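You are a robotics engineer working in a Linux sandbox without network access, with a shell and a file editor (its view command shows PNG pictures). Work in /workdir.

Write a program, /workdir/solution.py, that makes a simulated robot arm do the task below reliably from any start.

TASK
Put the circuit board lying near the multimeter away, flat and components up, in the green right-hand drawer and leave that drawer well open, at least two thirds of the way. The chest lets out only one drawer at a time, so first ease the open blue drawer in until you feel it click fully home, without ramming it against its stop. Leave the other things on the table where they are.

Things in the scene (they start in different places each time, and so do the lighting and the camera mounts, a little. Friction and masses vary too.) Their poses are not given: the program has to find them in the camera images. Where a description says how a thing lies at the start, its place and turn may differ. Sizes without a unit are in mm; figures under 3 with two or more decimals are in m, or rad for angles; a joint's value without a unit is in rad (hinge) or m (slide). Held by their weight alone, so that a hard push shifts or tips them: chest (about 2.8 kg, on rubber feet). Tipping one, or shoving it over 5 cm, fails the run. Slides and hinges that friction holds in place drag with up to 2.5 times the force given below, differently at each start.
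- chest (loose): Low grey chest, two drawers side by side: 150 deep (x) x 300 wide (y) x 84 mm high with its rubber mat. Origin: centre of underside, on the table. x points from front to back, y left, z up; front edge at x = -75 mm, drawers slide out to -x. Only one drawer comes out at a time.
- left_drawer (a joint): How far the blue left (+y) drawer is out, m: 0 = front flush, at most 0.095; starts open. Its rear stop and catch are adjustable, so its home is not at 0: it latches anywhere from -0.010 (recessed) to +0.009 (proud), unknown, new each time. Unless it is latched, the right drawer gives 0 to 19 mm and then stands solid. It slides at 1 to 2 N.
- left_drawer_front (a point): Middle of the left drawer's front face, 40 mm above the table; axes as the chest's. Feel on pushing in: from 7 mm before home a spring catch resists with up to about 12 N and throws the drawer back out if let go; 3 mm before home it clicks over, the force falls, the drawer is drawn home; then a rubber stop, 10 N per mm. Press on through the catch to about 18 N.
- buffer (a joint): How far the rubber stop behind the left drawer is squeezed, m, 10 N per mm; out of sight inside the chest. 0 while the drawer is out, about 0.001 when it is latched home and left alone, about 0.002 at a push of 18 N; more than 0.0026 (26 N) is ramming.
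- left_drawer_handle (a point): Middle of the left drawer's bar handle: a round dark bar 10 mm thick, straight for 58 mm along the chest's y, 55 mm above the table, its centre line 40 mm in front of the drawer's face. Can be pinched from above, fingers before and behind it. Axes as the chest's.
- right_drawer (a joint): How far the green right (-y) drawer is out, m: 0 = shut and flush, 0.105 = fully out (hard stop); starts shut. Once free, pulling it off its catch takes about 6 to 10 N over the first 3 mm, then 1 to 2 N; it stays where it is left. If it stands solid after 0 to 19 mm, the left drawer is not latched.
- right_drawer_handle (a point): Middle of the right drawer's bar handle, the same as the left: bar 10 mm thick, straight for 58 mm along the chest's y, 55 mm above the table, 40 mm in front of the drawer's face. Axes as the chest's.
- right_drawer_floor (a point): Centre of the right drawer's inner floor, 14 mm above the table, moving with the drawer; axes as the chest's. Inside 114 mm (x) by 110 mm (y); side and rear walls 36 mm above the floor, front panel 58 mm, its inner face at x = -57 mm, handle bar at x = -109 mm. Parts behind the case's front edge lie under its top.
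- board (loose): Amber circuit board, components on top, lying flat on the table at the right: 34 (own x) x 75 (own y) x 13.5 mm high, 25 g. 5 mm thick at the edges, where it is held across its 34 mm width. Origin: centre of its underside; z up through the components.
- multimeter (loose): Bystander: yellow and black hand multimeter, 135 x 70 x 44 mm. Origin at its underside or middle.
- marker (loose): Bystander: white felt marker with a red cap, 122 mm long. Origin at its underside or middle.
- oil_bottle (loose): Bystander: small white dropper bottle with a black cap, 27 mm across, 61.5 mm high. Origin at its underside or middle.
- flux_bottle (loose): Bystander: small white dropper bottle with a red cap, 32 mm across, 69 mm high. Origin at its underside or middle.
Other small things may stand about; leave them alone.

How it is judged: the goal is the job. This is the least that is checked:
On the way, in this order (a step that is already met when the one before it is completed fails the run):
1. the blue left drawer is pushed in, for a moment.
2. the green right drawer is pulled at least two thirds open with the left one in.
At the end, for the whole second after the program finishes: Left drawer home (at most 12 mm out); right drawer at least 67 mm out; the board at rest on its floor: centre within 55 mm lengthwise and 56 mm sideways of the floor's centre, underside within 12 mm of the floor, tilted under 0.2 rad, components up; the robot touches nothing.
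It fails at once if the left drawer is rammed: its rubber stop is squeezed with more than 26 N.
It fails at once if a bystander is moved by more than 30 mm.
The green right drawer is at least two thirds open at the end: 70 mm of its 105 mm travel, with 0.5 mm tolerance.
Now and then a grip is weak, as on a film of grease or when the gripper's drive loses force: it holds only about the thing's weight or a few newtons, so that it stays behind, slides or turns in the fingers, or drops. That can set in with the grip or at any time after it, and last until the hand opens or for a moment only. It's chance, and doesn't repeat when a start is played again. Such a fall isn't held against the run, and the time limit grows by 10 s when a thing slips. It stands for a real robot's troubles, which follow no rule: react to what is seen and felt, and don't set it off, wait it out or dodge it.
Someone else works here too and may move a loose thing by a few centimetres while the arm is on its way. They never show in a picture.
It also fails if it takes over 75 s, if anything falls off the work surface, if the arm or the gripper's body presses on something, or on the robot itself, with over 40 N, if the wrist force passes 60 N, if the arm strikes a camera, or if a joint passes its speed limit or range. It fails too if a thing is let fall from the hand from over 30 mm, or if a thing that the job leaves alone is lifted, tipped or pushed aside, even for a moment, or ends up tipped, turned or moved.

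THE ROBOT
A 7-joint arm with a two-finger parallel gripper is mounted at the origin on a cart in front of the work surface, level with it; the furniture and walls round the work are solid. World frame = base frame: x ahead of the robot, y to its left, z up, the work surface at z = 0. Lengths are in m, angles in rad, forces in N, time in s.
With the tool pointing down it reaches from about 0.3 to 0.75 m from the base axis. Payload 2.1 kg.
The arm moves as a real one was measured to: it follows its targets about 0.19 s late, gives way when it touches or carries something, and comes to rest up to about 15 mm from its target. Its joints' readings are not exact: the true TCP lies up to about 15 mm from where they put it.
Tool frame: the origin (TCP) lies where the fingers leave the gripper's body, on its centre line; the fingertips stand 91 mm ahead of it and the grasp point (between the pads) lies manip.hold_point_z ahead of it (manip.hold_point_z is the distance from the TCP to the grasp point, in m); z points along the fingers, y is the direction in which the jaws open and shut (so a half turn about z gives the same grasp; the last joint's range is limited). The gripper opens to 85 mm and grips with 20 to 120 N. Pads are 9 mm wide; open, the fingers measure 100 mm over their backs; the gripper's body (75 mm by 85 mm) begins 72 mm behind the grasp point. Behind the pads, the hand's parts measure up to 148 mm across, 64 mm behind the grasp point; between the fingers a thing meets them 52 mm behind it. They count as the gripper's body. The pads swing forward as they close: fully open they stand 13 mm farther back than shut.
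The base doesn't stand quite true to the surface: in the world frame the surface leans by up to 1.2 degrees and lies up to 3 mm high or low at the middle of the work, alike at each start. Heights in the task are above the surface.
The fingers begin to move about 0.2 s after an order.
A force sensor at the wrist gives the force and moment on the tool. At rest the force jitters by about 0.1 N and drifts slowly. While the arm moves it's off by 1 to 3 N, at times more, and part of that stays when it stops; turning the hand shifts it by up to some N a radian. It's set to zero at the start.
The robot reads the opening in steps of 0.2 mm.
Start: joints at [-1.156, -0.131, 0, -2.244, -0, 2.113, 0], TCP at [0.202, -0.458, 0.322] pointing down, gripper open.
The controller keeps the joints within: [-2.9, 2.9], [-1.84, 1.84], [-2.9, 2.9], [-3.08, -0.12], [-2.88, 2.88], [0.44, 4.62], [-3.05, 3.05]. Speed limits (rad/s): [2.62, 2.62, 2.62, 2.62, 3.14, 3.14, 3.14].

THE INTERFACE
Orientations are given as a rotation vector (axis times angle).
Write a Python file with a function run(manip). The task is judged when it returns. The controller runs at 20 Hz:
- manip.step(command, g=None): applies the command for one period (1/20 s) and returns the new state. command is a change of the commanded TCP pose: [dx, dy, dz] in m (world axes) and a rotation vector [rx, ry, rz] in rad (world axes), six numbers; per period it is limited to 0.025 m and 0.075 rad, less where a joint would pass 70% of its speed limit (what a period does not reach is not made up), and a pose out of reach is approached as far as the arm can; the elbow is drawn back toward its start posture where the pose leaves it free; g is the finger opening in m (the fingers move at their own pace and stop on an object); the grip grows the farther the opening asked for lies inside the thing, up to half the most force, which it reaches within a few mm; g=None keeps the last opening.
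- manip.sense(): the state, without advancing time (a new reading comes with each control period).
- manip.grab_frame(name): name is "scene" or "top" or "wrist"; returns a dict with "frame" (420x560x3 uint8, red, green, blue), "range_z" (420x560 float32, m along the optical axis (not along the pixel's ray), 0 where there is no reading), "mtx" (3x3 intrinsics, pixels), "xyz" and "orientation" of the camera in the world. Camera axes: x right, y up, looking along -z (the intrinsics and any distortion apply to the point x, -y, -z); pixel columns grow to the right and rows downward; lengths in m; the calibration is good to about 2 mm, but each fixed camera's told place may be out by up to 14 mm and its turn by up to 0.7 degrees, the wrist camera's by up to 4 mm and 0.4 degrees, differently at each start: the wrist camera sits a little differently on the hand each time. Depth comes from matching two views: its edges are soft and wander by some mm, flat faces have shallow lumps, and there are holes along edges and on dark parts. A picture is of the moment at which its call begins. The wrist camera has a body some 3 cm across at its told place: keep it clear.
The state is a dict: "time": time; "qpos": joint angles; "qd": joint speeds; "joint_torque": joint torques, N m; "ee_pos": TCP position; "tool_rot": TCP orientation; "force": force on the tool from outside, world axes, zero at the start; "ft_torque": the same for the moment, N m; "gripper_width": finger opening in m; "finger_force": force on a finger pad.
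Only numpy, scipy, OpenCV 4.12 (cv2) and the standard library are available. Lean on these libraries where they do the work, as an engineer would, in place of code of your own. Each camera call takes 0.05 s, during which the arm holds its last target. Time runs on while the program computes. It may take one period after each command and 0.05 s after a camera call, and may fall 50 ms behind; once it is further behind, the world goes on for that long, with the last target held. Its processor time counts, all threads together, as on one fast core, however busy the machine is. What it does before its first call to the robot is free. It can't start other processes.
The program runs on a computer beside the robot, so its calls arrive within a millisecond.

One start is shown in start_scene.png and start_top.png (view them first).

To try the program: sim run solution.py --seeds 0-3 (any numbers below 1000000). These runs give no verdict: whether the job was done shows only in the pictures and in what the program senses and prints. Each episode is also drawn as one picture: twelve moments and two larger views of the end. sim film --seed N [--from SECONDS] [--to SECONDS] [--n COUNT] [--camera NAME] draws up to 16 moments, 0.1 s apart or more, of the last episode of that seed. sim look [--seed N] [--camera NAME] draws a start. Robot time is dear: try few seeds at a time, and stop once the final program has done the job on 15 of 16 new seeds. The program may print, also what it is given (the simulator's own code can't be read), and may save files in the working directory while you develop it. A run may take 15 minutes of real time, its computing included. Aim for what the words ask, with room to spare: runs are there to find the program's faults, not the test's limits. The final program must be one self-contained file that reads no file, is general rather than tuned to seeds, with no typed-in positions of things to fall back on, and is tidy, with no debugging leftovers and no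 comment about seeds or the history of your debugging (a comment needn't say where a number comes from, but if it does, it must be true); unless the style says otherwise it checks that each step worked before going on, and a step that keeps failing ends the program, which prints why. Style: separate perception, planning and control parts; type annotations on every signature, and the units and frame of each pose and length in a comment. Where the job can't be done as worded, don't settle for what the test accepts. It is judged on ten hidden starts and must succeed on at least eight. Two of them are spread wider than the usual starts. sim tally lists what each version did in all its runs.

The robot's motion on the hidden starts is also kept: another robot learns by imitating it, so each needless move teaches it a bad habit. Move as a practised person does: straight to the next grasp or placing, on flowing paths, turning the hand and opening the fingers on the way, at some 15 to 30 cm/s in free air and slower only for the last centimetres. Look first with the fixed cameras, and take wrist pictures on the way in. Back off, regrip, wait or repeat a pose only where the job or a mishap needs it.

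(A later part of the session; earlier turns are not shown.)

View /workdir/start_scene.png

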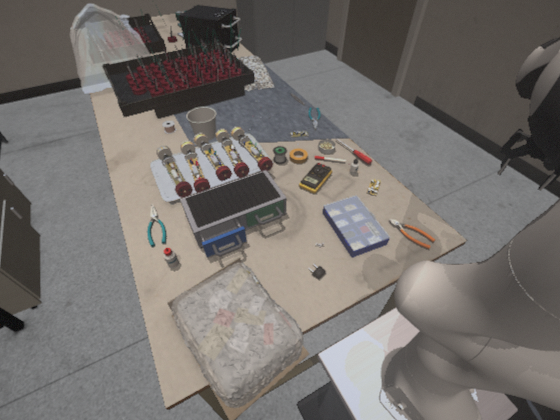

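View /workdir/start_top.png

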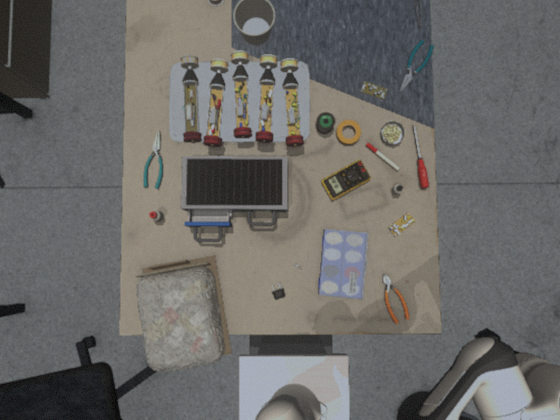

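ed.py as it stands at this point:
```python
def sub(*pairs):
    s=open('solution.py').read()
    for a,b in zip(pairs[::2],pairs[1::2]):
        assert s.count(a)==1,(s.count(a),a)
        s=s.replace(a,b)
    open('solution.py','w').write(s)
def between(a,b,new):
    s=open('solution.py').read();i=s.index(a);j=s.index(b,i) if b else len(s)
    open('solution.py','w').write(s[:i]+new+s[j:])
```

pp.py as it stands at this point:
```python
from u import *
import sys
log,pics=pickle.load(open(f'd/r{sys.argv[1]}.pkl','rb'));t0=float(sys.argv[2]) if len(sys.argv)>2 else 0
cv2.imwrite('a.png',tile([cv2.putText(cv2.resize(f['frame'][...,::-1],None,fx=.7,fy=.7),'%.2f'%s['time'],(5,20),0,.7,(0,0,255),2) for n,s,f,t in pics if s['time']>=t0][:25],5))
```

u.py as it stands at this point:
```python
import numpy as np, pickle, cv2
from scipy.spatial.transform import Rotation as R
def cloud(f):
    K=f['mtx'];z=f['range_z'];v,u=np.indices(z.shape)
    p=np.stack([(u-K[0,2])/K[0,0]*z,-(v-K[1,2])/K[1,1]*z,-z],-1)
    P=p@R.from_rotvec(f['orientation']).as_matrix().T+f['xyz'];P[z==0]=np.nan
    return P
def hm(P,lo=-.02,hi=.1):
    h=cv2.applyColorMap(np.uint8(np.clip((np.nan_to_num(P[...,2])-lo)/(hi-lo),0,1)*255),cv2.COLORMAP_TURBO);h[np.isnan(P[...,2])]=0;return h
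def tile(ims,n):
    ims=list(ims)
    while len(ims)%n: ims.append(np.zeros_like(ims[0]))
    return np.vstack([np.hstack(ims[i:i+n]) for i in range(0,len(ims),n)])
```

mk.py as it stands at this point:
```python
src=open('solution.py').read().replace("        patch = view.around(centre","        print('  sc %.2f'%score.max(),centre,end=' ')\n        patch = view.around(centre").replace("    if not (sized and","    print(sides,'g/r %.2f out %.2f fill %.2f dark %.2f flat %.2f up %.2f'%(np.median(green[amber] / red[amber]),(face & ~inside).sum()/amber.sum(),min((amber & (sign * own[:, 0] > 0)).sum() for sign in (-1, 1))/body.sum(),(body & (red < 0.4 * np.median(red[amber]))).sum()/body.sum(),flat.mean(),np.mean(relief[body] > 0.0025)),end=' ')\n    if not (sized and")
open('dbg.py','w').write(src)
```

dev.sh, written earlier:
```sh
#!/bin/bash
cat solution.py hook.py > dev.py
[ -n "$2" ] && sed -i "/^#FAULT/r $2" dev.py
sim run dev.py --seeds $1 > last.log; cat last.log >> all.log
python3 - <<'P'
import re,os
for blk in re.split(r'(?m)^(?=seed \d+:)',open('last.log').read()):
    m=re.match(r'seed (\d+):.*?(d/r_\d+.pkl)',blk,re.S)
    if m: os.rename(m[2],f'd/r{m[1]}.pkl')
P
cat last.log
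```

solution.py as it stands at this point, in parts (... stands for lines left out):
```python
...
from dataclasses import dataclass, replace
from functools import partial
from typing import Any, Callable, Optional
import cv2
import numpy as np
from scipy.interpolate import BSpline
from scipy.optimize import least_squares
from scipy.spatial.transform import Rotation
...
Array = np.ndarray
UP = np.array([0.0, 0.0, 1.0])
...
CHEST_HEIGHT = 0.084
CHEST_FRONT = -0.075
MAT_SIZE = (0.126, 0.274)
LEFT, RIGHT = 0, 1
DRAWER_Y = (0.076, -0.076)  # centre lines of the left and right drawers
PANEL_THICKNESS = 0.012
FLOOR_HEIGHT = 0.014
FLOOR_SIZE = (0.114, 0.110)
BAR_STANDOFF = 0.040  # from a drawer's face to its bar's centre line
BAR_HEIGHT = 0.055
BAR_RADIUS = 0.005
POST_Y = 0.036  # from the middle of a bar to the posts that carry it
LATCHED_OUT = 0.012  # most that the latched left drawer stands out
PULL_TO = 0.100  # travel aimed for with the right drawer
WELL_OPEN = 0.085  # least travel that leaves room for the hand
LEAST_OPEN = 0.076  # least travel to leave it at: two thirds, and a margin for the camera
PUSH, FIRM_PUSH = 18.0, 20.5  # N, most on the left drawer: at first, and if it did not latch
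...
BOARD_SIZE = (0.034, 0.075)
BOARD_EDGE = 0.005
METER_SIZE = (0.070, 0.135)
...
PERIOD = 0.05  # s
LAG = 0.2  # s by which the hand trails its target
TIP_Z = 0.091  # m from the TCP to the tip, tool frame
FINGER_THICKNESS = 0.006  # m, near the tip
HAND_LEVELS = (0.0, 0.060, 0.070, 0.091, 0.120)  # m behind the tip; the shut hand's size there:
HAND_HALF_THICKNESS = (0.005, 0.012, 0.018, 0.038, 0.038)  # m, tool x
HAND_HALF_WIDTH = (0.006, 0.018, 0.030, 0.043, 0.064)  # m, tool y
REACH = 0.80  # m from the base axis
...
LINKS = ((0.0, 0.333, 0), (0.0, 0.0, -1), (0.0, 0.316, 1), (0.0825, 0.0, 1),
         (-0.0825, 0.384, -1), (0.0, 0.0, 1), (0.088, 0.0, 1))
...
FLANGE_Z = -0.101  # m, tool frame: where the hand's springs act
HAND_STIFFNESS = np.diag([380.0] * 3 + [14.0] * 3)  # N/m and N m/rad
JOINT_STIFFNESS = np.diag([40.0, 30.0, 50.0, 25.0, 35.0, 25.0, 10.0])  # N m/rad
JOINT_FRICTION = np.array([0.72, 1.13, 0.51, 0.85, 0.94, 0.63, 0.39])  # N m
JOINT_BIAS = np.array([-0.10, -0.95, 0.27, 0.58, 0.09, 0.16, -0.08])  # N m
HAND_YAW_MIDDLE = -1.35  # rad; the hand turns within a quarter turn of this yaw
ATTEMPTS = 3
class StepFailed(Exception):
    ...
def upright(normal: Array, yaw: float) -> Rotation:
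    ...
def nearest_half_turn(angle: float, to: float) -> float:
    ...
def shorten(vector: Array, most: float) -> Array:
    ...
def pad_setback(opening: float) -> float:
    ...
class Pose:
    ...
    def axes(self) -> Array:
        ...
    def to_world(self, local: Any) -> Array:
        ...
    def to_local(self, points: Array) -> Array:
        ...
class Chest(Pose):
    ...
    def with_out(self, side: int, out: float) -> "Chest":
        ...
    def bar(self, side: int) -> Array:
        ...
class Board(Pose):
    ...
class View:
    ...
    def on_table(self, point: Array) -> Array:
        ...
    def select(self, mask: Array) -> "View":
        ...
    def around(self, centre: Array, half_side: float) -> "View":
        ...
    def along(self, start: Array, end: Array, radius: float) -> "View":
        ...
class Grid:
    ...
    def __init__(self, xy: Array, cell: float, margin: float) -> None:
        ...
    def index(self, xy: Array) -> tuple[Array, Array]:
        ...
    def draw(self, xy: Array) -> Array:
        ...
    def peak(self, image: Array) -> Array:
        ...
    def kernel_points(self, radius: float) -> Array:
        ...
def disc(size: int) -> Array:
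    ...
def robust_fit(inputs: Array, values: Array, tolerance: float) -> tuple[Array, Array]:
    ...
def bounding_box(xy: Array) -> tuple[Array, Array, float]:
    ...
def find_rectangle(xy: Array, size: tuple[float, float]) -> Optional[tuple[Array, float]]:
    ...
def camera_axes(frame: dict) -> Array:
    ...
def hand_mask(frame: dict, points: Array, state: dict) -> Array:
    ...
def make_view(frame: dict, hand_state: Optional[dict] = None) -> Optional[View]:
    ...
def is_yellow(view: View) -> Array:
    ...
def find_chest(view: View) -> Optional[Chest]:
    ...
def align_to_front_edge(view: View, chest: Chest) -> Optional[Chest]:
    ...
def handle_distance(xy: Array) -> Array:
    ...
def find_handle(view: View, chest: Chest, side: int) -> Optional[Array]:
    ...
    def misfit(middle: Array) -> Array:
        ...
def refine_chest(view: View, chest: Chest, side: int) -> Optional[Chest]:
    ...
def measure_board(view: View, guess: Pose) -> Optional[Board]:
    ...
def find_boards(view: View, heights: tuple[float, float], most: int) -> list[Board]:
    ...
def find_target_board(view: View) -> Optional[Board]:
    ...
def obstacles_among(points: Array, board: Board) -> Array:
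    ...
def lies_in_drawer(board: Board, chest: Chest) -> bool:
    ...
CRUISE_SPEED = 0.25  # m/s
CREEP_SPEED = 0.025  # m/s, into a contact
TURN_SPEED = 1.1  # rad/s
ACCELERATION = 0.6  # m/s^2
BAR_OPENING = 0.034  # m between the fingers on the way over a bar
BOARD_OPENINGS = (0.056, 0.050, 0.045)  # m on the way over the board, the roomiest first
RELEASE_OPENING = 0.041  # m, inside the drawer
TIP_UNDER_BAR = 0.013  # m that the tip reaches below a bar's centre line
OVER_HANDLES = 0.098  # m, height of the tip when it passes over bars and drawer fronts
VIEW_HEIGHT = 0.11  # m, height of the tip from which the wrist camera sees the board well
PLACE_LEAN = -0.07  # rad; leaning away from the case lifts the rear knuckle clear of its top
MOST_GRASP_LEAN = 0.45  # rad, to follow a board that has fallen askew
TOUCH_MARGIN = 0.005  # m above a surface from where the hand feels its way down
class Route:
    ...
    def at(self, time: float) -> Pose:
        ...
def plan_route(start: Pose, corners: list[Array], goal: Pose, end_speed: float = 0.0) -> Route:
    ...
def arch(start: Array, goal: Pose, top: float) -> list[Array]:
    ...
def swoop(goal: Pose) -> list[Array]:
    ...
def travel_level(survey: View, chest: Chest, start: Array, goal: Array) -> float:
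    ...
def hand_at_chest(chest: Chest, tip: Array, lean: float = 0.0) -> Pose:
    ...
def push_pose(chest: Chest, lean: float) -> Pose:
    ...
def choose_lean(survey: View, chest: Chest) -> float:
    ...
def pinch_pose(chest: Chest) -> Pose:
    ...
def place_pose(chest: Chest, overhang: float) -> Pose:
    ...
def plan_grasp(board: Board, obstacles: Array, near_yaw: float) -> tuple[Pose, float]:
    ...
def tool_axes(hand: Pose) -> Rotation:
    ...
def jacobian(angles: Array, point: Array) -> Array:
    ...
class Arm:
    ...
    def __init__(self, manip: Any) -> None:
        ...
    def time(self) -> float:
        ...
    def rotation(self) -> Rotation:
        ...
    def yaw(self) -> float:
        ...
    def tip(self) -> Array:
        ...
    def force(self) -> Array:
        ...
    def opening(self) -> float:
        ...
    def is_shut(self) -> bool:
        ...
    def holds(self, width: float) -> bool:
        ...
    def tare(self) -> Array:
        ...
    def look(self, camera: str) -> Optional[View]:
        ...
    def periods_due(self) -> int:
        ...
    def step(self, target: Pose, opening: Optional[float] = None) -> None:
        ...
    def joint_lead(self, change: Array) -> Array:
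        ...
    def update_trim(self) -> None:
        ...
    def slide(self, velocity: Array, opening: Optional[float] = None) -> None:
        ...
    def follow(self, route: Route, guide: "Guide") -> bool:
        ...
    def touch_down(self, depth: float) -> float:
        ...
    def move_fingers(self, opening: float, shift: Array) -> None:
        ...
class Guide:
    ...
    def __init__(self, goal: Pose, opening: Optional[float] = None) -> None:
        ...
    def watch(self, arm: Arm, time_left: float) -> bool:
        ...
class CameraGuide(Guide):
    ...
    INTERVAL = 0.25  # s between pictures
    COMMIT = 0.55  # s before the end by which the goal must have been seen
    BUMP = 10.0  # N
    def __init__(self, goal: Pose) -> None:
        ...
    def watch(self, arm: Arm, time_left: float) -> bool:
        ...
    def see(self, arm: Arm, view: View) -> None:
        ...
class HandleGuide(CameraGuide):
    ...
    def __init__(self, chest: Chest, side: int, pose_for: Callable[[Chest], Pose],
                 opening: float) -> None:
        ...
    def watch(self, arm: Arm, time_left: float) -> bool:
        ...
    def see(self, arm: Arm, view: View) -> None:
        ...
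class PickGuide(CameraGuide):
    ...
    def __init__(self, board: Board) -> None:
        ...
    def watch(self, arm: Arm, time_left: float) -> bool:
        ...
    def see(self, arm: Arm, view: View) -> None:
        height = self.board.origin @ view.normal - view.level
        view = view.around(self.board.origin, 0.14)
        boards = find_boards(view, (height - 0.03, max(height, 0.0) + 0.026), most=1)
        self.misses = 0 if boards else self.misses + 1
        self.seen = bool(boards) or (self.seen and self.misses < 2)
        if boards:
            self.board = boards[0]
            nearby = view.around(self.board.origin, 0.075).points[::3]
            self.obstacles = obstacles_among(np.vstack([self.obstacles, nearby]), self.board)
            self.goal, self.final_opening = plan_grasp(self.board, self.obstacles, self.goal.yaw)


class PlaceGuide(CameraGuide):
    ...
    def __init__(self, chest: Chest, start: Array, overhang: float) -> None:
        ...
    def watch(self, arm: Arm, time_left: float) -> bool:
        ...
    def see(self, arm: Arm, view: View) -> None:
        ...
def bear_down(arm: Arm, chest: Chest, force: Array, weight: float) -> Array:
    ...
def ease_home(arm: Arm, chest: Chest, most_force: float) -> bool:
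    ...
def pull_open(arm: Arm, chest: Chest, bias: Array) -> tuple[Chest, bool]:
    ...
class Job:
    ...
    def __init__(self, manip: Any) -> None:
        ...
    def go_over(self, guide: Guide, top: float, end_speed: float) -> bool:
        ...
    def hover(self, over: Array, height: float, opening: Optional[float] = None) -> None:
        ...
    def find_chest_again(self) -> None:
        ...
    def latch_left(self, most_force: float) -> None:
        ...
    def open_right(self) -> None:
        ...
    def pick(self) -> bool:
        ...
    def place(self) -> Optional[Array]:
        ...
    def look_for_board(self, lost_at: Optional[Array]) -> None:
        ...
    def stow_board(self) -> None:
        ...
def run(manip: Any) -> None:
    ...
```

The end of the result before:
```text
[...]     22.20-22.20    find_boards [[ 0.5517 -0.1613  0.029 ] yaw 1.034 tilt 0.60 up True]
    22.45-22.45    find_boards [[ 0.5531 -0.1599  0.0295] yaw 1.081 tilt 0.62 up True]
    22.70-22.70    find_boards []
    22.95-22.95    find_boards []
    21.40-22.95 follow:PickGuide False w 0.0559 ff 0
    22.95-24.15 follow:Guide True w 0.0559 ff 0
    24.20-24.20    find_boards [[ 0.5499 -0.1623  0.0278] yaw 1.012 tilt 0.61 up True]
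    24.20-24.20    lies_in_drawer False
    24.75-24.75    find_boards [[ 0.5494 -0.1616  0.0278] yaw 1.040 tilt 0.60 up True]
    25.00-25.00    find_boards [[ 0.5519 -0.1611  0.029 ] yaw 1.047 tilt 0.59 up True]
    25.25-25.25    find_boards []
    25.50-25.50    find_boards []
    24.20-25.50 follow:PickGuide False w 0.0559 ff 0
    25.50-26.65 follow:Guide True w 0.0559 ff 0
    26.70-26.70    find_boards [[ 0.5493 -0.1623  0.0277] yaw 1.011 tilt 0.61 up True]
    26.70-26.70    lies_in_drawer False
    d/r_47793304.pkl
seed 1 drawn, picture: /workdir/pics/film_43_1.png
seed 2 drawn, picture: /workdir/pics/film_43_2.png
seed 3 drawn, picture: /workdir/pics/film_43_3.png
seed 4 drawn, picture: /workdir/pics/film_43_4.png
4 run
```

```bash
cd /workdir; python3 - <<'E'
from ed import *
sub('''        boards = find_boards(view, (height - 0.03, max(height, 0.0) + 0.026), most=1)
''','''        span = 0.026 + BOARD_SIZE[1] / 2 * np.hypot(*self.board.normal[:2])
        boards = find_boards(view, (height - span, max(height, 0.0) + span), most=1)
''')
E
cat > f_lock.py <<'E'
PUSH=8.0
E
cat > f_bar.py <<'E'
def _fault(s,g):
    t=s.m.sense()['time'];F=s.fault
    if 'pull' in s.tag: F.setdefault('t',t+(.5 if s.pics[0][2]['xyz'][0]*1e5%1<.5 else 1.1))
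    if 't' in F and F['t']<t<F['t']+.3: return .024
    return s.g
E
./dev.sh 4 f_drop.py | grep -v 'refine\|move_fing\|find_chest'; ./dev.sh 5-7 f_lock.py | grep -v 'find_b\|move_fing\|find_chest'; ./dev.sh 8 f_bar.py | grep -v 'find_b\|find_chest'
```

```text
seed 4: ran (28.46 s, 0.06 s of it while the program computed)
  peaks (forces smoothed over 0.04 s; joint_speed as a share of its limit): {'wrist_N': 12.7, 'joint_speed': 0.51}
  printed:
    Stopped: the board could not be brought into the drawer.
    0.11-0.11    find_boards [[ 0.5372 -0.3456 -0.0079] yaw 1.556 tilt 0.01 up True]
    0.11-4.21 follow:HandleGuide True w 0 ff 0
    4.21-6.71 ease_home True w -0 ff 5.5
    6.71-9.11 follow:HandleGuide True w 0.034 ff 0
    9.51-11.11 pull_open [[0.6606 0.1735 0.0047] yaw -0.011 out 0.0000 0.1000 n [-0.0008  0.0114] False] w 0.0062 ff 58.7
    13.71-13.71    find_boards []
    13.96-13.96    find_boards [[ 0.5461 -0.3604  0.0061] yaw 1.567 tilt 0.02 up True]
    14.21-14.21    find_boards [[ 0.5504 -0.3597  0.0057] yaw 1.586 tilt 0.01 up True]
    14.46-14.46    find_boards [[ 0.5512 -0.3589  0.0055] yaw 1.584 tilt 0.01 up True]
    14.71-14.71    find_boards [[ 0.5518 -0.3581  0.0055] yaw 1.587 tilt 0.01 up True]
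    11.46-14.91 follow:PickGuide True w 0.0559 ff 0
    14.91-15.26 touch_down 0.00324 w 0.0559 ff 1.7
    15.71-17.71 follow:PlaceGuide False w 0.0002 ff 0
    17.71-18.96 follow:Guide True w 0.0409 ff 0
    19.01-19.01    find_boards [[ 0.5483 -0.162   0.028 ] yaw 1.025 tilt 0.62 up True]
    19.01-19.01    lies_in_drawer False
    19.51-19.51    find_boards [[ 0.5489 -0.1613  0.0278] yaw 0.991 tilt 0.60 up True]
    19.76-19.76    find_boards [[ 0.551  -0.1609  0.0286] yaw 1.022 tilt 0.61 up True]
    20.01-20.01    find_boards [[ 0.5525 -0.16    0.0293] yaw 1.027 tilt 0.61 up True]
    20.26-20.26    find_boards []
    20.51-20.51    find_boards []
    19.01-20.51 follow:PickGuide False w 0.0559 ff 0
    20.51-21.71 follow:Guide True w 0.0559 ff 0
    21.76-21.76    find_boards [[ 0.5494 -0.1619  0.0279] yaw 0.995 tilt 0.62 up True]
    21.76-21.76    lies_in_drawer False
    22.31-22.31    find_boards [[ 0.55   -0.1615  0.0283] yaw 1.032 tilt 0.61 up True]
    22.56-22.56    find_boards [[ 0.5512 -0.161   0.0287] yaw 1.049 tilt 0.61 up True]
    22.81-22.81    find_boards []
    23.06-23.06    find_boards []
    21.76-23.06 follow:PickGuide False w 0.0559 ff 0
    23.06-24.21 follow:Guide True w 0.0559 ff 0
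    24.26-24.26    find_boards [[ 0.5496 -0.1621  0.0279] yaw 1.018 tilt 0.61 up True]
    24.26-24.26    lies_in_drawer False
    24.81-24.81    find_boards [[ 0.5499 -0.1621  0.0285] yaw 1.042 tilt 0.60 up True]
    25.06-25.06    find_boards [[ 0.5512 -0.161   0.0287] yaw 1.022 tilt 0.61 up True]
    25.31-25.31    find_boards [[ 0.5528 -0.1606  0.0296] yaw 1.037 tilt 0.60 up True]
    25.56-25.56    find_boards []
    25.81-25.81    find_boards []
    24.26-25.81 follow:PickGuide False w 0.0559 ff 0
    25.81-27.01 follow:Guide True w 0.0559 ff 0
    27.06-27.06    find_boards [[ 0.5496 -0.1626  0.0282] yaw 1.006 tilt 0.60 up True]
    27.06-27.06    lies_in_drawer False
    d/r_47793304.pkl
seed 4 drawn, picture: /workdir/pics/film_44_4.png
1 run
seed 5: ran (31.05 s)
  peaks (forces smoothed over 0.04 s; joint_speed as a share of its limit): {'wrist_N': 14.38, 'joint_speed': 0.54}
  printed:
    Done: the board lies in the open green drawer.
    3.05-3.05    refine_chest [0.6846 0.1462 0.0057] yaw -0.080 out 0.0477 0.0000 n [-0.0034  0.0144]
    3.30-3.30    refine_chest [0.6845 0.1489 0.0069] yaw -0.074 out 0.0475 0.0000 n [-0.006   0.0129]
    3.55-3.55    refine_chest [0.6833 0.1501 0.0078] yaw -0.079 out 0.0472 0.0000 n [-0.0075  0.0105]
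    3.80-3.80    refine_chest [0.683  0.1526 0.008 ] yaw -0.073 out 0.0469 0.0000 n [-0.0078  0.0093]
    0.05-4.15 follow:HandleGuide True w 0 ff 0
    4.15-5.65 ease_home True w -0 ff 4.1
    6.95-6.95    refine_chest None
    7.20-7.20    refine_chest [0.6847 0.1539 0.0069] yaw -0.077 out 0.0000 0.0003 n [-0.0046  0.0098]
    7.45-7.45    refine_chest [0.6853 0.1512 0.006 ] yaw -0.079 out 0.0000 0.0002 n [-0.0035  0.011 ]
    7.70-7.70    refine_chest [0.6853 0.1521 0.0057] yaw -0.074 out 0.0000 0.0004 n [-0.0029  0.0108]
    5.65-8.05 follow:HandleGuide True w 0.034 ff 0
    8.45-10.10 pull_open [[0.6809 0.1515 0.0057] yaw -0.086 out 0.0000 0.0267 n [-0.0029  0.0108] True] w 0.0062 ff 59.5
    10.10-11.20 follow:Guide True w 0.0062 ff 59.6
    12.40-12.40    refine_chest [0.6693 0.1521 0.0059] yaw -0.115 out 0.0096 0.0000 n [-0.0026  0.0103]
    12.65-12.65    refine_chest [0.6686 0.1524 0.007 ] yaw -0.113 out 0.0097 0.0000 n [-0.0047  0.0094]
    12.90-12.90    refine_chest [0.6677 0.1528 0.0082] yaw -0.114 out 0.0102 0.0000 n [-0.0067  0.0086]
    13.15-13.15    refine_chest [0.6674 0.1541 0.0081] yaw -0.111 out 0.0102 0.0000 n [-0.0058  0.0062]
    11.55-13.50 follow:HandleGuide True w 0 ff 0
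    13.50-15.30 ease_home True w -0 ff 6.2
    16.60-16.60    refine_chest None
    16.85-16.85    refine_chest [0.6686 0.1535 0.007 ] yaw -0.116 out 0.0000 0.0004 n [-0.0042  0.0084]
    17.10-17.10    refine_chest [0.6694 0.1523 0.0061] yaw -0.114 out 0.0000 0.0005 n [-0.0028  0.0091]
    17.35-17.35    refine_chest [0.6695 0.153  0.0058] yaw -0.110 out 0.0000 0.0005 n [-0.0023  0.009 ]
    15.30-17.70 follow:HandleGuide True w 0.034 ff 0
    18.10-19.80 pull_open [[0.6677 0.1532 0.0058] yaw -0.110 out 0.0000 0.1000 n [-0.0023  0.009 ] False] w 0.0062 ff 58.7
    20.15-23.60 follow:PickGuide True w 0.0559 ff 0
    23.60-24.05 touch_down 0.003957 w 0.0559 ff 3.4
    26.75-26.75    refine_chest [0.6698 0.1498 0.0034] yaw -0.110 out 0.0000 0.1036 n [0.001  0.0101]
    27.00-27.00    refine_chest [0.6702 0.1505 0.0046] yaw -0.113 out 0.0000 0.1033 n [-0.0009  0.0089]
    27.25-27.25    refine_chest [0.6701 0.1523 0.0055] yaw -0.112 out 0.0000 0.1033 n [-0.0029  0.008 ]
    24.50-27.95 follow:PlaceGuide True w 0.0297 ff 60.3
    27.95-28.25 touch_down 0.002238 w 0.0297 ff 60.8
    28.50-29.60 follow:Guide True w 0.0409 ff 0
    29.65-29.65    refine_chest [0.6702 0.1531 0.0059] yaw -0.108 out 0.0000 0.1031 n [-0.0034  0.0103]
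    29.65-29.65    lies_in_drawer True
    d/r_45514614.pkl
seed 6: ran (30.65 s)
  peaks (forces smoothed over 0.04 s; joint_speed as a share of its limit): {'wrist_N': 13.4, 'joint_speed': 0.31}
  printed:
    Done: the board lies in the open green drawer.
    3.00-3.00    refine_chest [0.6417 0.1632 0.0092] yaw -0.055 out 0.0721 0.0000 n [0.0002 0.0259]
    3.25-3.25    refine_chest [0.6417 0.1655 0.0109] yaw -0.053 out 0.0720 0.0000 n [-0.0018  0.0245]
    3.50-3.50    refine_chest [0.6412 0.1679 0.0123] yaw -0.051 out 0.0716 0.0000 n [-0.0035  0.0226]
    3.75-3.75    refine_chest [0.6409 0.1703 0.013 ] yaw -0.046 out 0.0711 0.0000 n [-0.0042  0.023 ]
    0.05-4.10 follow:HandleGuide True w 0 ff 0
    4.10-6.20 ease_home True w -0 ff 4.3
    7.50-7.50    refine_chest None
    7.75-7.75    refine_chest [0.6418 0.1723 0.0118] yaw -0.052 out 0.0000 0.0005 n [-0.0031  0.0172]
    8.00-8.00    refine_chest [0.6416 0.1722 0.0105] yaw -0.048 out 0.0000 0.0005 n [-0.0008  0.0132]
    8.25-8.25    refine_chest [0.6412 0.1723 0.0103] yaw -0.053 out 0.0000 -0.0002 n [-0.0003  0.0114]
    6.20-8.60 follow:HandleGuide True w 0.034 ff 0
    9.00-10.20 pull_open [[0.6412 0.1723 0.0103] yaw -0.053 out 0.0000 0.0107 n [-0.0003  0.0114] True] w 0.0057 ff 60.9
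    10.20-11.15 follow:Guide True w 0.0057 ff 60.8
    12.35-12.35    refine_chest [0.6322 0.173  0.0108] yaw -0.086 out -0.0012 0.0000 n [-0.0007  0.0115]
    12.60-12.60    refine_chest [0.6315 0.1733 0.012 ] yaw -0.089 out -0.0011 0.0000 n [-0.0028  0.0118]
    12.85-12.85    refine_chest [0.6312 0.175  0.0128] yaw -0.084 out -0.0007 0.0000 n [-0.0037  0.0096]
    13.10-13.10    refine_chest [0.631  0.1761 0.0131] yaw -0.082 out -0.0004 0.0000 n [-0.0043  0.009 ]
    11.50-13.45 follow:HandleGuide True w 0 ff 0
    13.45-15.35 ease_home True w -0 ff 5.9
    16.65-16.65    refine_chest None
    16.90-16.90    refine_chest [0.6328 0.175  0.0117] yaw -0.093 out 0.0000 0.0001 n [-0.0018  0.0105]
    17.15-17.15    refine_chest [0.6334 0.1737 0.0107] yaw -0.093 out 0.0000 0.0002 n [-0.0006  0.0106]
    17.40-17.40    refine_chest [0.6333 0.174  0.0105] yaw -0.091 out 0.0000 0.0001 n [0.0001 0.0097]
    15.35-17.75 follow:HandleGuide True w 0.034 ff 0
    18.15-19.80 pull_open [[0.6314 0.1747 0.0105] yaw -0.083 out 0.0000 0.1000 n [0.0001 0.0097] False] w 0.0057 ff 60.1
    20.15-23.15 follow:PickGuide True w 0.0559 ff 0
    23.15-23.75 touch_down 0.008912 w 0.0559 ff 0.5
    26.00-26.00    refine_chest [0.6351 0.1715 0.0089] yaw -0.095 out 0.0000 0.1012 n [0.0017 0.0134]
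    26.25-26.25    refine_chest [0.6343 0.1733 0.0099] yaw -0.089 out 0.0000 0.1019 n [0.0001 0.0114]
    26.50-26.50    refine_chest [0.6335 0.1745 0.0106] yaw -0.087 out 0.0000 0.1021 n [-0.0012  0.0093]
    24.20-27.20 follow:PlaceGuide True w 0.0333 ff 8.8
    27.20-27.80 touch_down 0.008349 w 0.0332 ff 9.7
    28.05-29.20 follow:Guide True w 0.0409 ff 0
    29.25-29.25    refine_chest [0.6337 0.1735 0.0107] yaw -0.090 out 0.0000 0.1018 n [-0.0009  0.0112]
    29.25-29.25    lies_in_drawer True
    d/r_45944566.pkl
seed 7: ran (32.15 s)
  peaks (forces smoothed over 0.04 s; joint_speed as a share of its limit): {'wrist_N': 16.15, 'joint_speed': 0.43}
  printed:
    Done: the board lies in the open green drawer.
    3.10-3.10    refine_chest [0.6447 0.1764 0.0082] yaw -0.086 out 0.0767 0.0000 n [-0.0039  0.0264]
    3.35-3.35    refine_chest [0.6447 0.1786 0.01  ] yaw -0.085 out 0.0768 0.0000 n [-0.0055  0.0256]
    3.60-3.60    refine_chest [0.6443 0.1808 0.0116] yaw -0.082 out 0.0765 0.0000 n [-0.007  0.024]
    3.85-3.85    refine_chest [0.6442 0.1827 0.0126] yaw -0.082 out 0.0765 0.0000 n [-0.0091  0.0243]
    0.05-4.20 follow:HandleGuide True w 0 ff 0
    4.20-6.30 ease_home True w -0 ff 4.3
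    7.60-7.60    refine_chest None
    7.85-7.85    refine_chest [0.6446 0.1833 0.0102] yaw -0.081 out 0.0000 0.0008 n [-0.0066  0.0188]
    8.10-8.10    refine_chest [0.6445 0.1835 0.0086] yaw -0.084 out 0.0000 0.0004 n [-0.0044  0.0144]
    8.35-8.35    refine_chest [0.6443 0.185  0.0084] yaw -0.080 out 0.0000 0.0004 n [-0.0045  0.0134]
    6.30-8.70 follow:HandleGuide True w 0.034 ff 0
    9.10-10.50 pull_open [[0.6443 0.185  0.0084] yaw -0.080 out 0.0000 0.0144 n [-0.0045  0.0134] True] w 0.0058 ff 59.9
    10.50-11.50 follow:Guide True w 0.0058 ff 60
    12.70-12.70    refine_chest [0.6371 0.1852 0.0087] yaw -0.113 out 0.0037 0.0000 n [-0.0044  0.0132]
    12.95-12.95    refine_chest [0.6369 0.1857 0.0099] yaw -0.111 out 0.0038 0.0000 n [-0.0061  0.0129]
    13.20-13.20    refine_chest [0.636  0.1865 0.0111] yaw -0.115 out 0.0039 0.0000 n [-0.0073  0.0115]
    13.45-13.45    refine_chest [0.6352 0.1874 0.0112] yaw -0.116 out 0.0038 0.0000 n [-0.0066  0.0099]
    11.85-13.80 follow:HandleGuide True w 0 ff 0
    13.80-15.70 ease_home True w -0 ff 5.6
    17.00-17.00    refine_chest None
    17.25-17.25    refine_chest [0.6374 0.1871 0.0098] yaw -0.110 out 0.0000 0.0010 n [-0.0052  0.0115]
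    17.50-17.50    refine_chest [0.6373 0.1856 0.0086] yaw -0.117 out 0.0000 0.0002 n [-0.0038  0.0125]
    17.75-17.75    refine_chest [0.6372 0.186  0.0083] yaw -0.111 out 0.0000 0.0006 n [-0.0037  0.0122]
    15.70-18.10 follow:HandleGuide True w 0.034 ff 0
    18.50-20.10 pull_open [[0.6354 0.1863 0.0083] yaw -0.109 out 0.0000 0.1000 n [-0.0037  0.0122] False] w 0.0058 ff 59
    20.45-24.30 follow:PickGuide True w 0.0559 ff 0
    24.30-24.85 touch_down 0.006656 w 0.0559 ff 4.7
    27.70-27.70    refine_chest [0.6375 0.1838 0.0056] yaw -0.108 out 0.0000 0.1015 n [-0.001   0.0137]
    27.95-27.95    refine_chest [0.6377 0.184  0.0067] yaw -0.113 out 0.0000 0.1016 n [-0.0024  0.013 ]
    28.20-28.20    refine_chest [0.6374 0.1858 0.0079] yaw -0.110 out 0.0000 0.1018 n [-0.0042  0.0114]
    25.30-28.90 follow:PlaceGuide True w 0.0297 ff 60.3
    28.90-29.35 touch_down 0.004661 w 0.0297 ff 61.5
    29.60-30.70 follow:Guide True w 0.0409 ff 0
    30.75-30.75    refine_chest [0.638  0.1863 0.0086] yaw -0.108 out 0.0000 0.1015 n [-0.0048  0.0125]
    30.75-30.75    lies_in_drawer True
    d/r_47346056.pkl
seed 5 drawn, picture: /workdir/pics/film_47_5.png
seed 6 drawn, picture: /workdir/pics/film_47_6.png
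seed 7 drawn, picture: /workdir/pics/film_47_7.png
3 run
seed 8: ran (24.05 s)
  peaks (forces smoothed over 0.04 s; joint_speed as a share of its limit): {'wrist_N': 14.97, 'joint_speed': 0.29}; upsets: ['board was moved 16 mm at 15.5 s']
  printed:
    Done: the board lies in the open green drawer.
    2.60-2.60    refine_chest [0.6448 0.0617 0.0068] yaw 0.039 out 0.0501 0.0000 n [-0.0008  0.0169]
    2.85-2.85    refine_chest [0.6443 0.0638 0.0083] yaw 0.042 out 0.0498 0.0000 n [-0.0035  0.0157]
    3.10-3.10    refine_chest [0.6438 0.0651 0.0095] yaw 0.042 out 0.0498 0.0000 n [-0.0059  0.014 ]
    3.35-3.35    refine_chest [0.6435 0.0679 0.0096] yaw 0.048 out 0.0493 0.0000 n [-0.0065  0.0116]
    0.05-3.70 follow:HandleGuide True w 0 ff 0
    3.70-6.35 ease_home True w -0 ff 6
    7.65-7.65    refine_chest None
    7.90-7.90    refine_chest [0.6453 0.0693 0.0088] yaw 0.042 out 0.0000 0.0006 n [-0.005   0.0114]
    8.15-8.15    refine_chest [0.6463 0.0665 0.0078] yaw 0.041 out 0.0000 0.0008 n [-0.0039  0.0126]
    8.40-8.40    refine_chest [0.6461 0.0665 0.0075] yaw 0.040 out 0.0000 0.0009 n [-0.003   0.0127]
    6.35-8.75 follow:HandleGuide True w 0.034 ff 0
    8.75-9.15 move_fingers None w 0.0063 ff 53.7
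    9.15-10.60 pull_open [[0.6448 0.0671 0.0075] yaw 0.048 out 0.0000 0.0634 n [-0.003   0.0127] False] w 0.0193 ff 1.9
    10.60-10.90 move_fingers None w 0.0314 ff 0
    11.30-11.30    refine_chest [0.6452 0.0684 0.0081] yaw 0.046 out 0.0000 0.0802 n [-0.0039  0.0103]
    11.55-11.55    refine_chest [0.6453 0.0674 0.0075] yaw 0.047 out 0.0000 0.0807 n [-0.0026  0.012 ]
    11.80-11.80    refine_chest [0.6457 0.0654 0.0074] yaw 0.041 out 0.0000 0.0817 n [-0.0024  0.0116]
    12.05-12.05    refine_chest [0.6453 0.0671 0.0078] yaw 0.048 out 0.0000 0.0820 n [-0.0033  0.0105]
    10.90-12.40 follow:HandleGuide True w 0.034 ff 0
    12.40-12.80 move_fingers None w 0.0063 ff 52.4
    12.80-13.55 pull_open [[0.6453 0.0671 0.0078] yaw 0.048 out 0.0000 0.1000 n [-0.0033  0.0105] False] w 0.0058 ff 59.8
    13.55-13.90 move_fingers None w 0.0267 ff 0
    13.90-16.90 follow:PickGuide True w 0.045 ff 0
    16.90-17.40 touch_down 0.006318 w 0.045 ff 0
    17.40-17.80 move_fingers None w 0.0299 ff 59.9
    19.60-19.60    refine_chest [0.6493 0.0639 0.0054] yaw 0.034 out 0.0000 0.0987 n [-0.0005  0.0149]
    19.85-19.85    refine_chest [0.6472 0.0671 0.0064] yaw 0.046 out 0.0000 0.0986 n [-0.0019  0.0134]
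    20.10-20.10    refine_chest [0.6463 0.0678 0.0072] yaw 0.047 out 0.0000 0.0989 n [-0.0026  0.0119]
    17.80-20.80 follow:PlaceGuide True w 0.0299 ff 59.9
    20.80-21.25 touch_down 0.00484 w 0.0299 ff 61.6
    21.25-21.50 move_fingers None w 0.0357 ff 0
    21.50-22.60 follow:Guide True w 0.0409 ff 0
    22.65-22.65    refine_chest [0.6463 0.0664 0.0076] yaw 0.042 out 0.0000 0.0981 n [-0.0037  0.0137]
    22.65-22.65    lies_in_drawer True
    d/r_45383855.pkl
seed 8 drawn, picture: /workdir/pics/film_48_8.png
1 run
```

```bash
cd /workdir; python3 pp.py 4 18.9; python3 - <<'E'
from u import *
import mk,dbg as S
np.set_printoptions(precision=3,suppress=True,linewidth=200)
log,pics=pickle.load(open('d/r4.pkl','rb'))
for n,s,f,t in pics:
    if n=='wrist' and 18.9<s['time']<21:
        print('\n',s['time'],end='');v=S.make_view(f,s).around([.55,-.16],.14);S.find_boards(v,(-.03,.068),1)
E
```

View /workdir/a.png

```text

 18.9583  sc 0.60 [ 0.547 -0.159] [0.035 0.063] g/r 0.91 out 0.00 fill 0.22 dark 0.01 flat 0.50 up 0.53 
 19.4583  sc 0.63 [ 0.547 -0.161] [0.034 0.063] g/r 0.91 out 0.00 fill 0.23 dark 0.01 flat 0.49 up 0.53 
 19.7083  sc 0.66 [ 0.554 -0.161] [0.033 0.063] g/r 0.90 out 0.00 fill 0.26 dark 0.01 flat 0.47 up 0.52 
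 19.9583  sc 0.63 [ 0.557 -0.16 ] [0.034 0.062] g/r 0.90 out 0.00 fill 0.27 dark 0.00 flat 0.46 up 0.50 
 20.2083  sc 0.67 [ 0.559 -0.158] [0.039 0.059] g/r 0.91 out 0.00 fill 0.28 dark 0.00 flat 0.47 up 0.47   sc 0.23 [ 0.524 -0.141] [0.035 0.048] g/r 0.91 out 0.17 fill 0.25 dark 0.00 flat 0.54 up 0.54   sc 0.23 [ 0.576 -0.193] [0.04 0.04] g/r 0.90 out 0.34 fill 0.43 dark 0.01 flat 0.29 up 0.39 
 20.4583  sc 0.62 [ 0.561 -0.16 ] [0.035 0.059] g/r 0.90 out 0.00 fill 0.30 dark 0.00 flat 0.42 up 0.50   sc 0.23 [ 0.526 -0.143] [0.035 0.049] g/r 0.90 out 0.07 fill 0.30 dark 0.00 flat 0.46 up 0.52   sc 0.22 [ 0.568 -0.199] [0.035 0.047] g/r 0.89 out 0.40 fill 0.20 dark 0.00 flat 0.33 up 0.46
```

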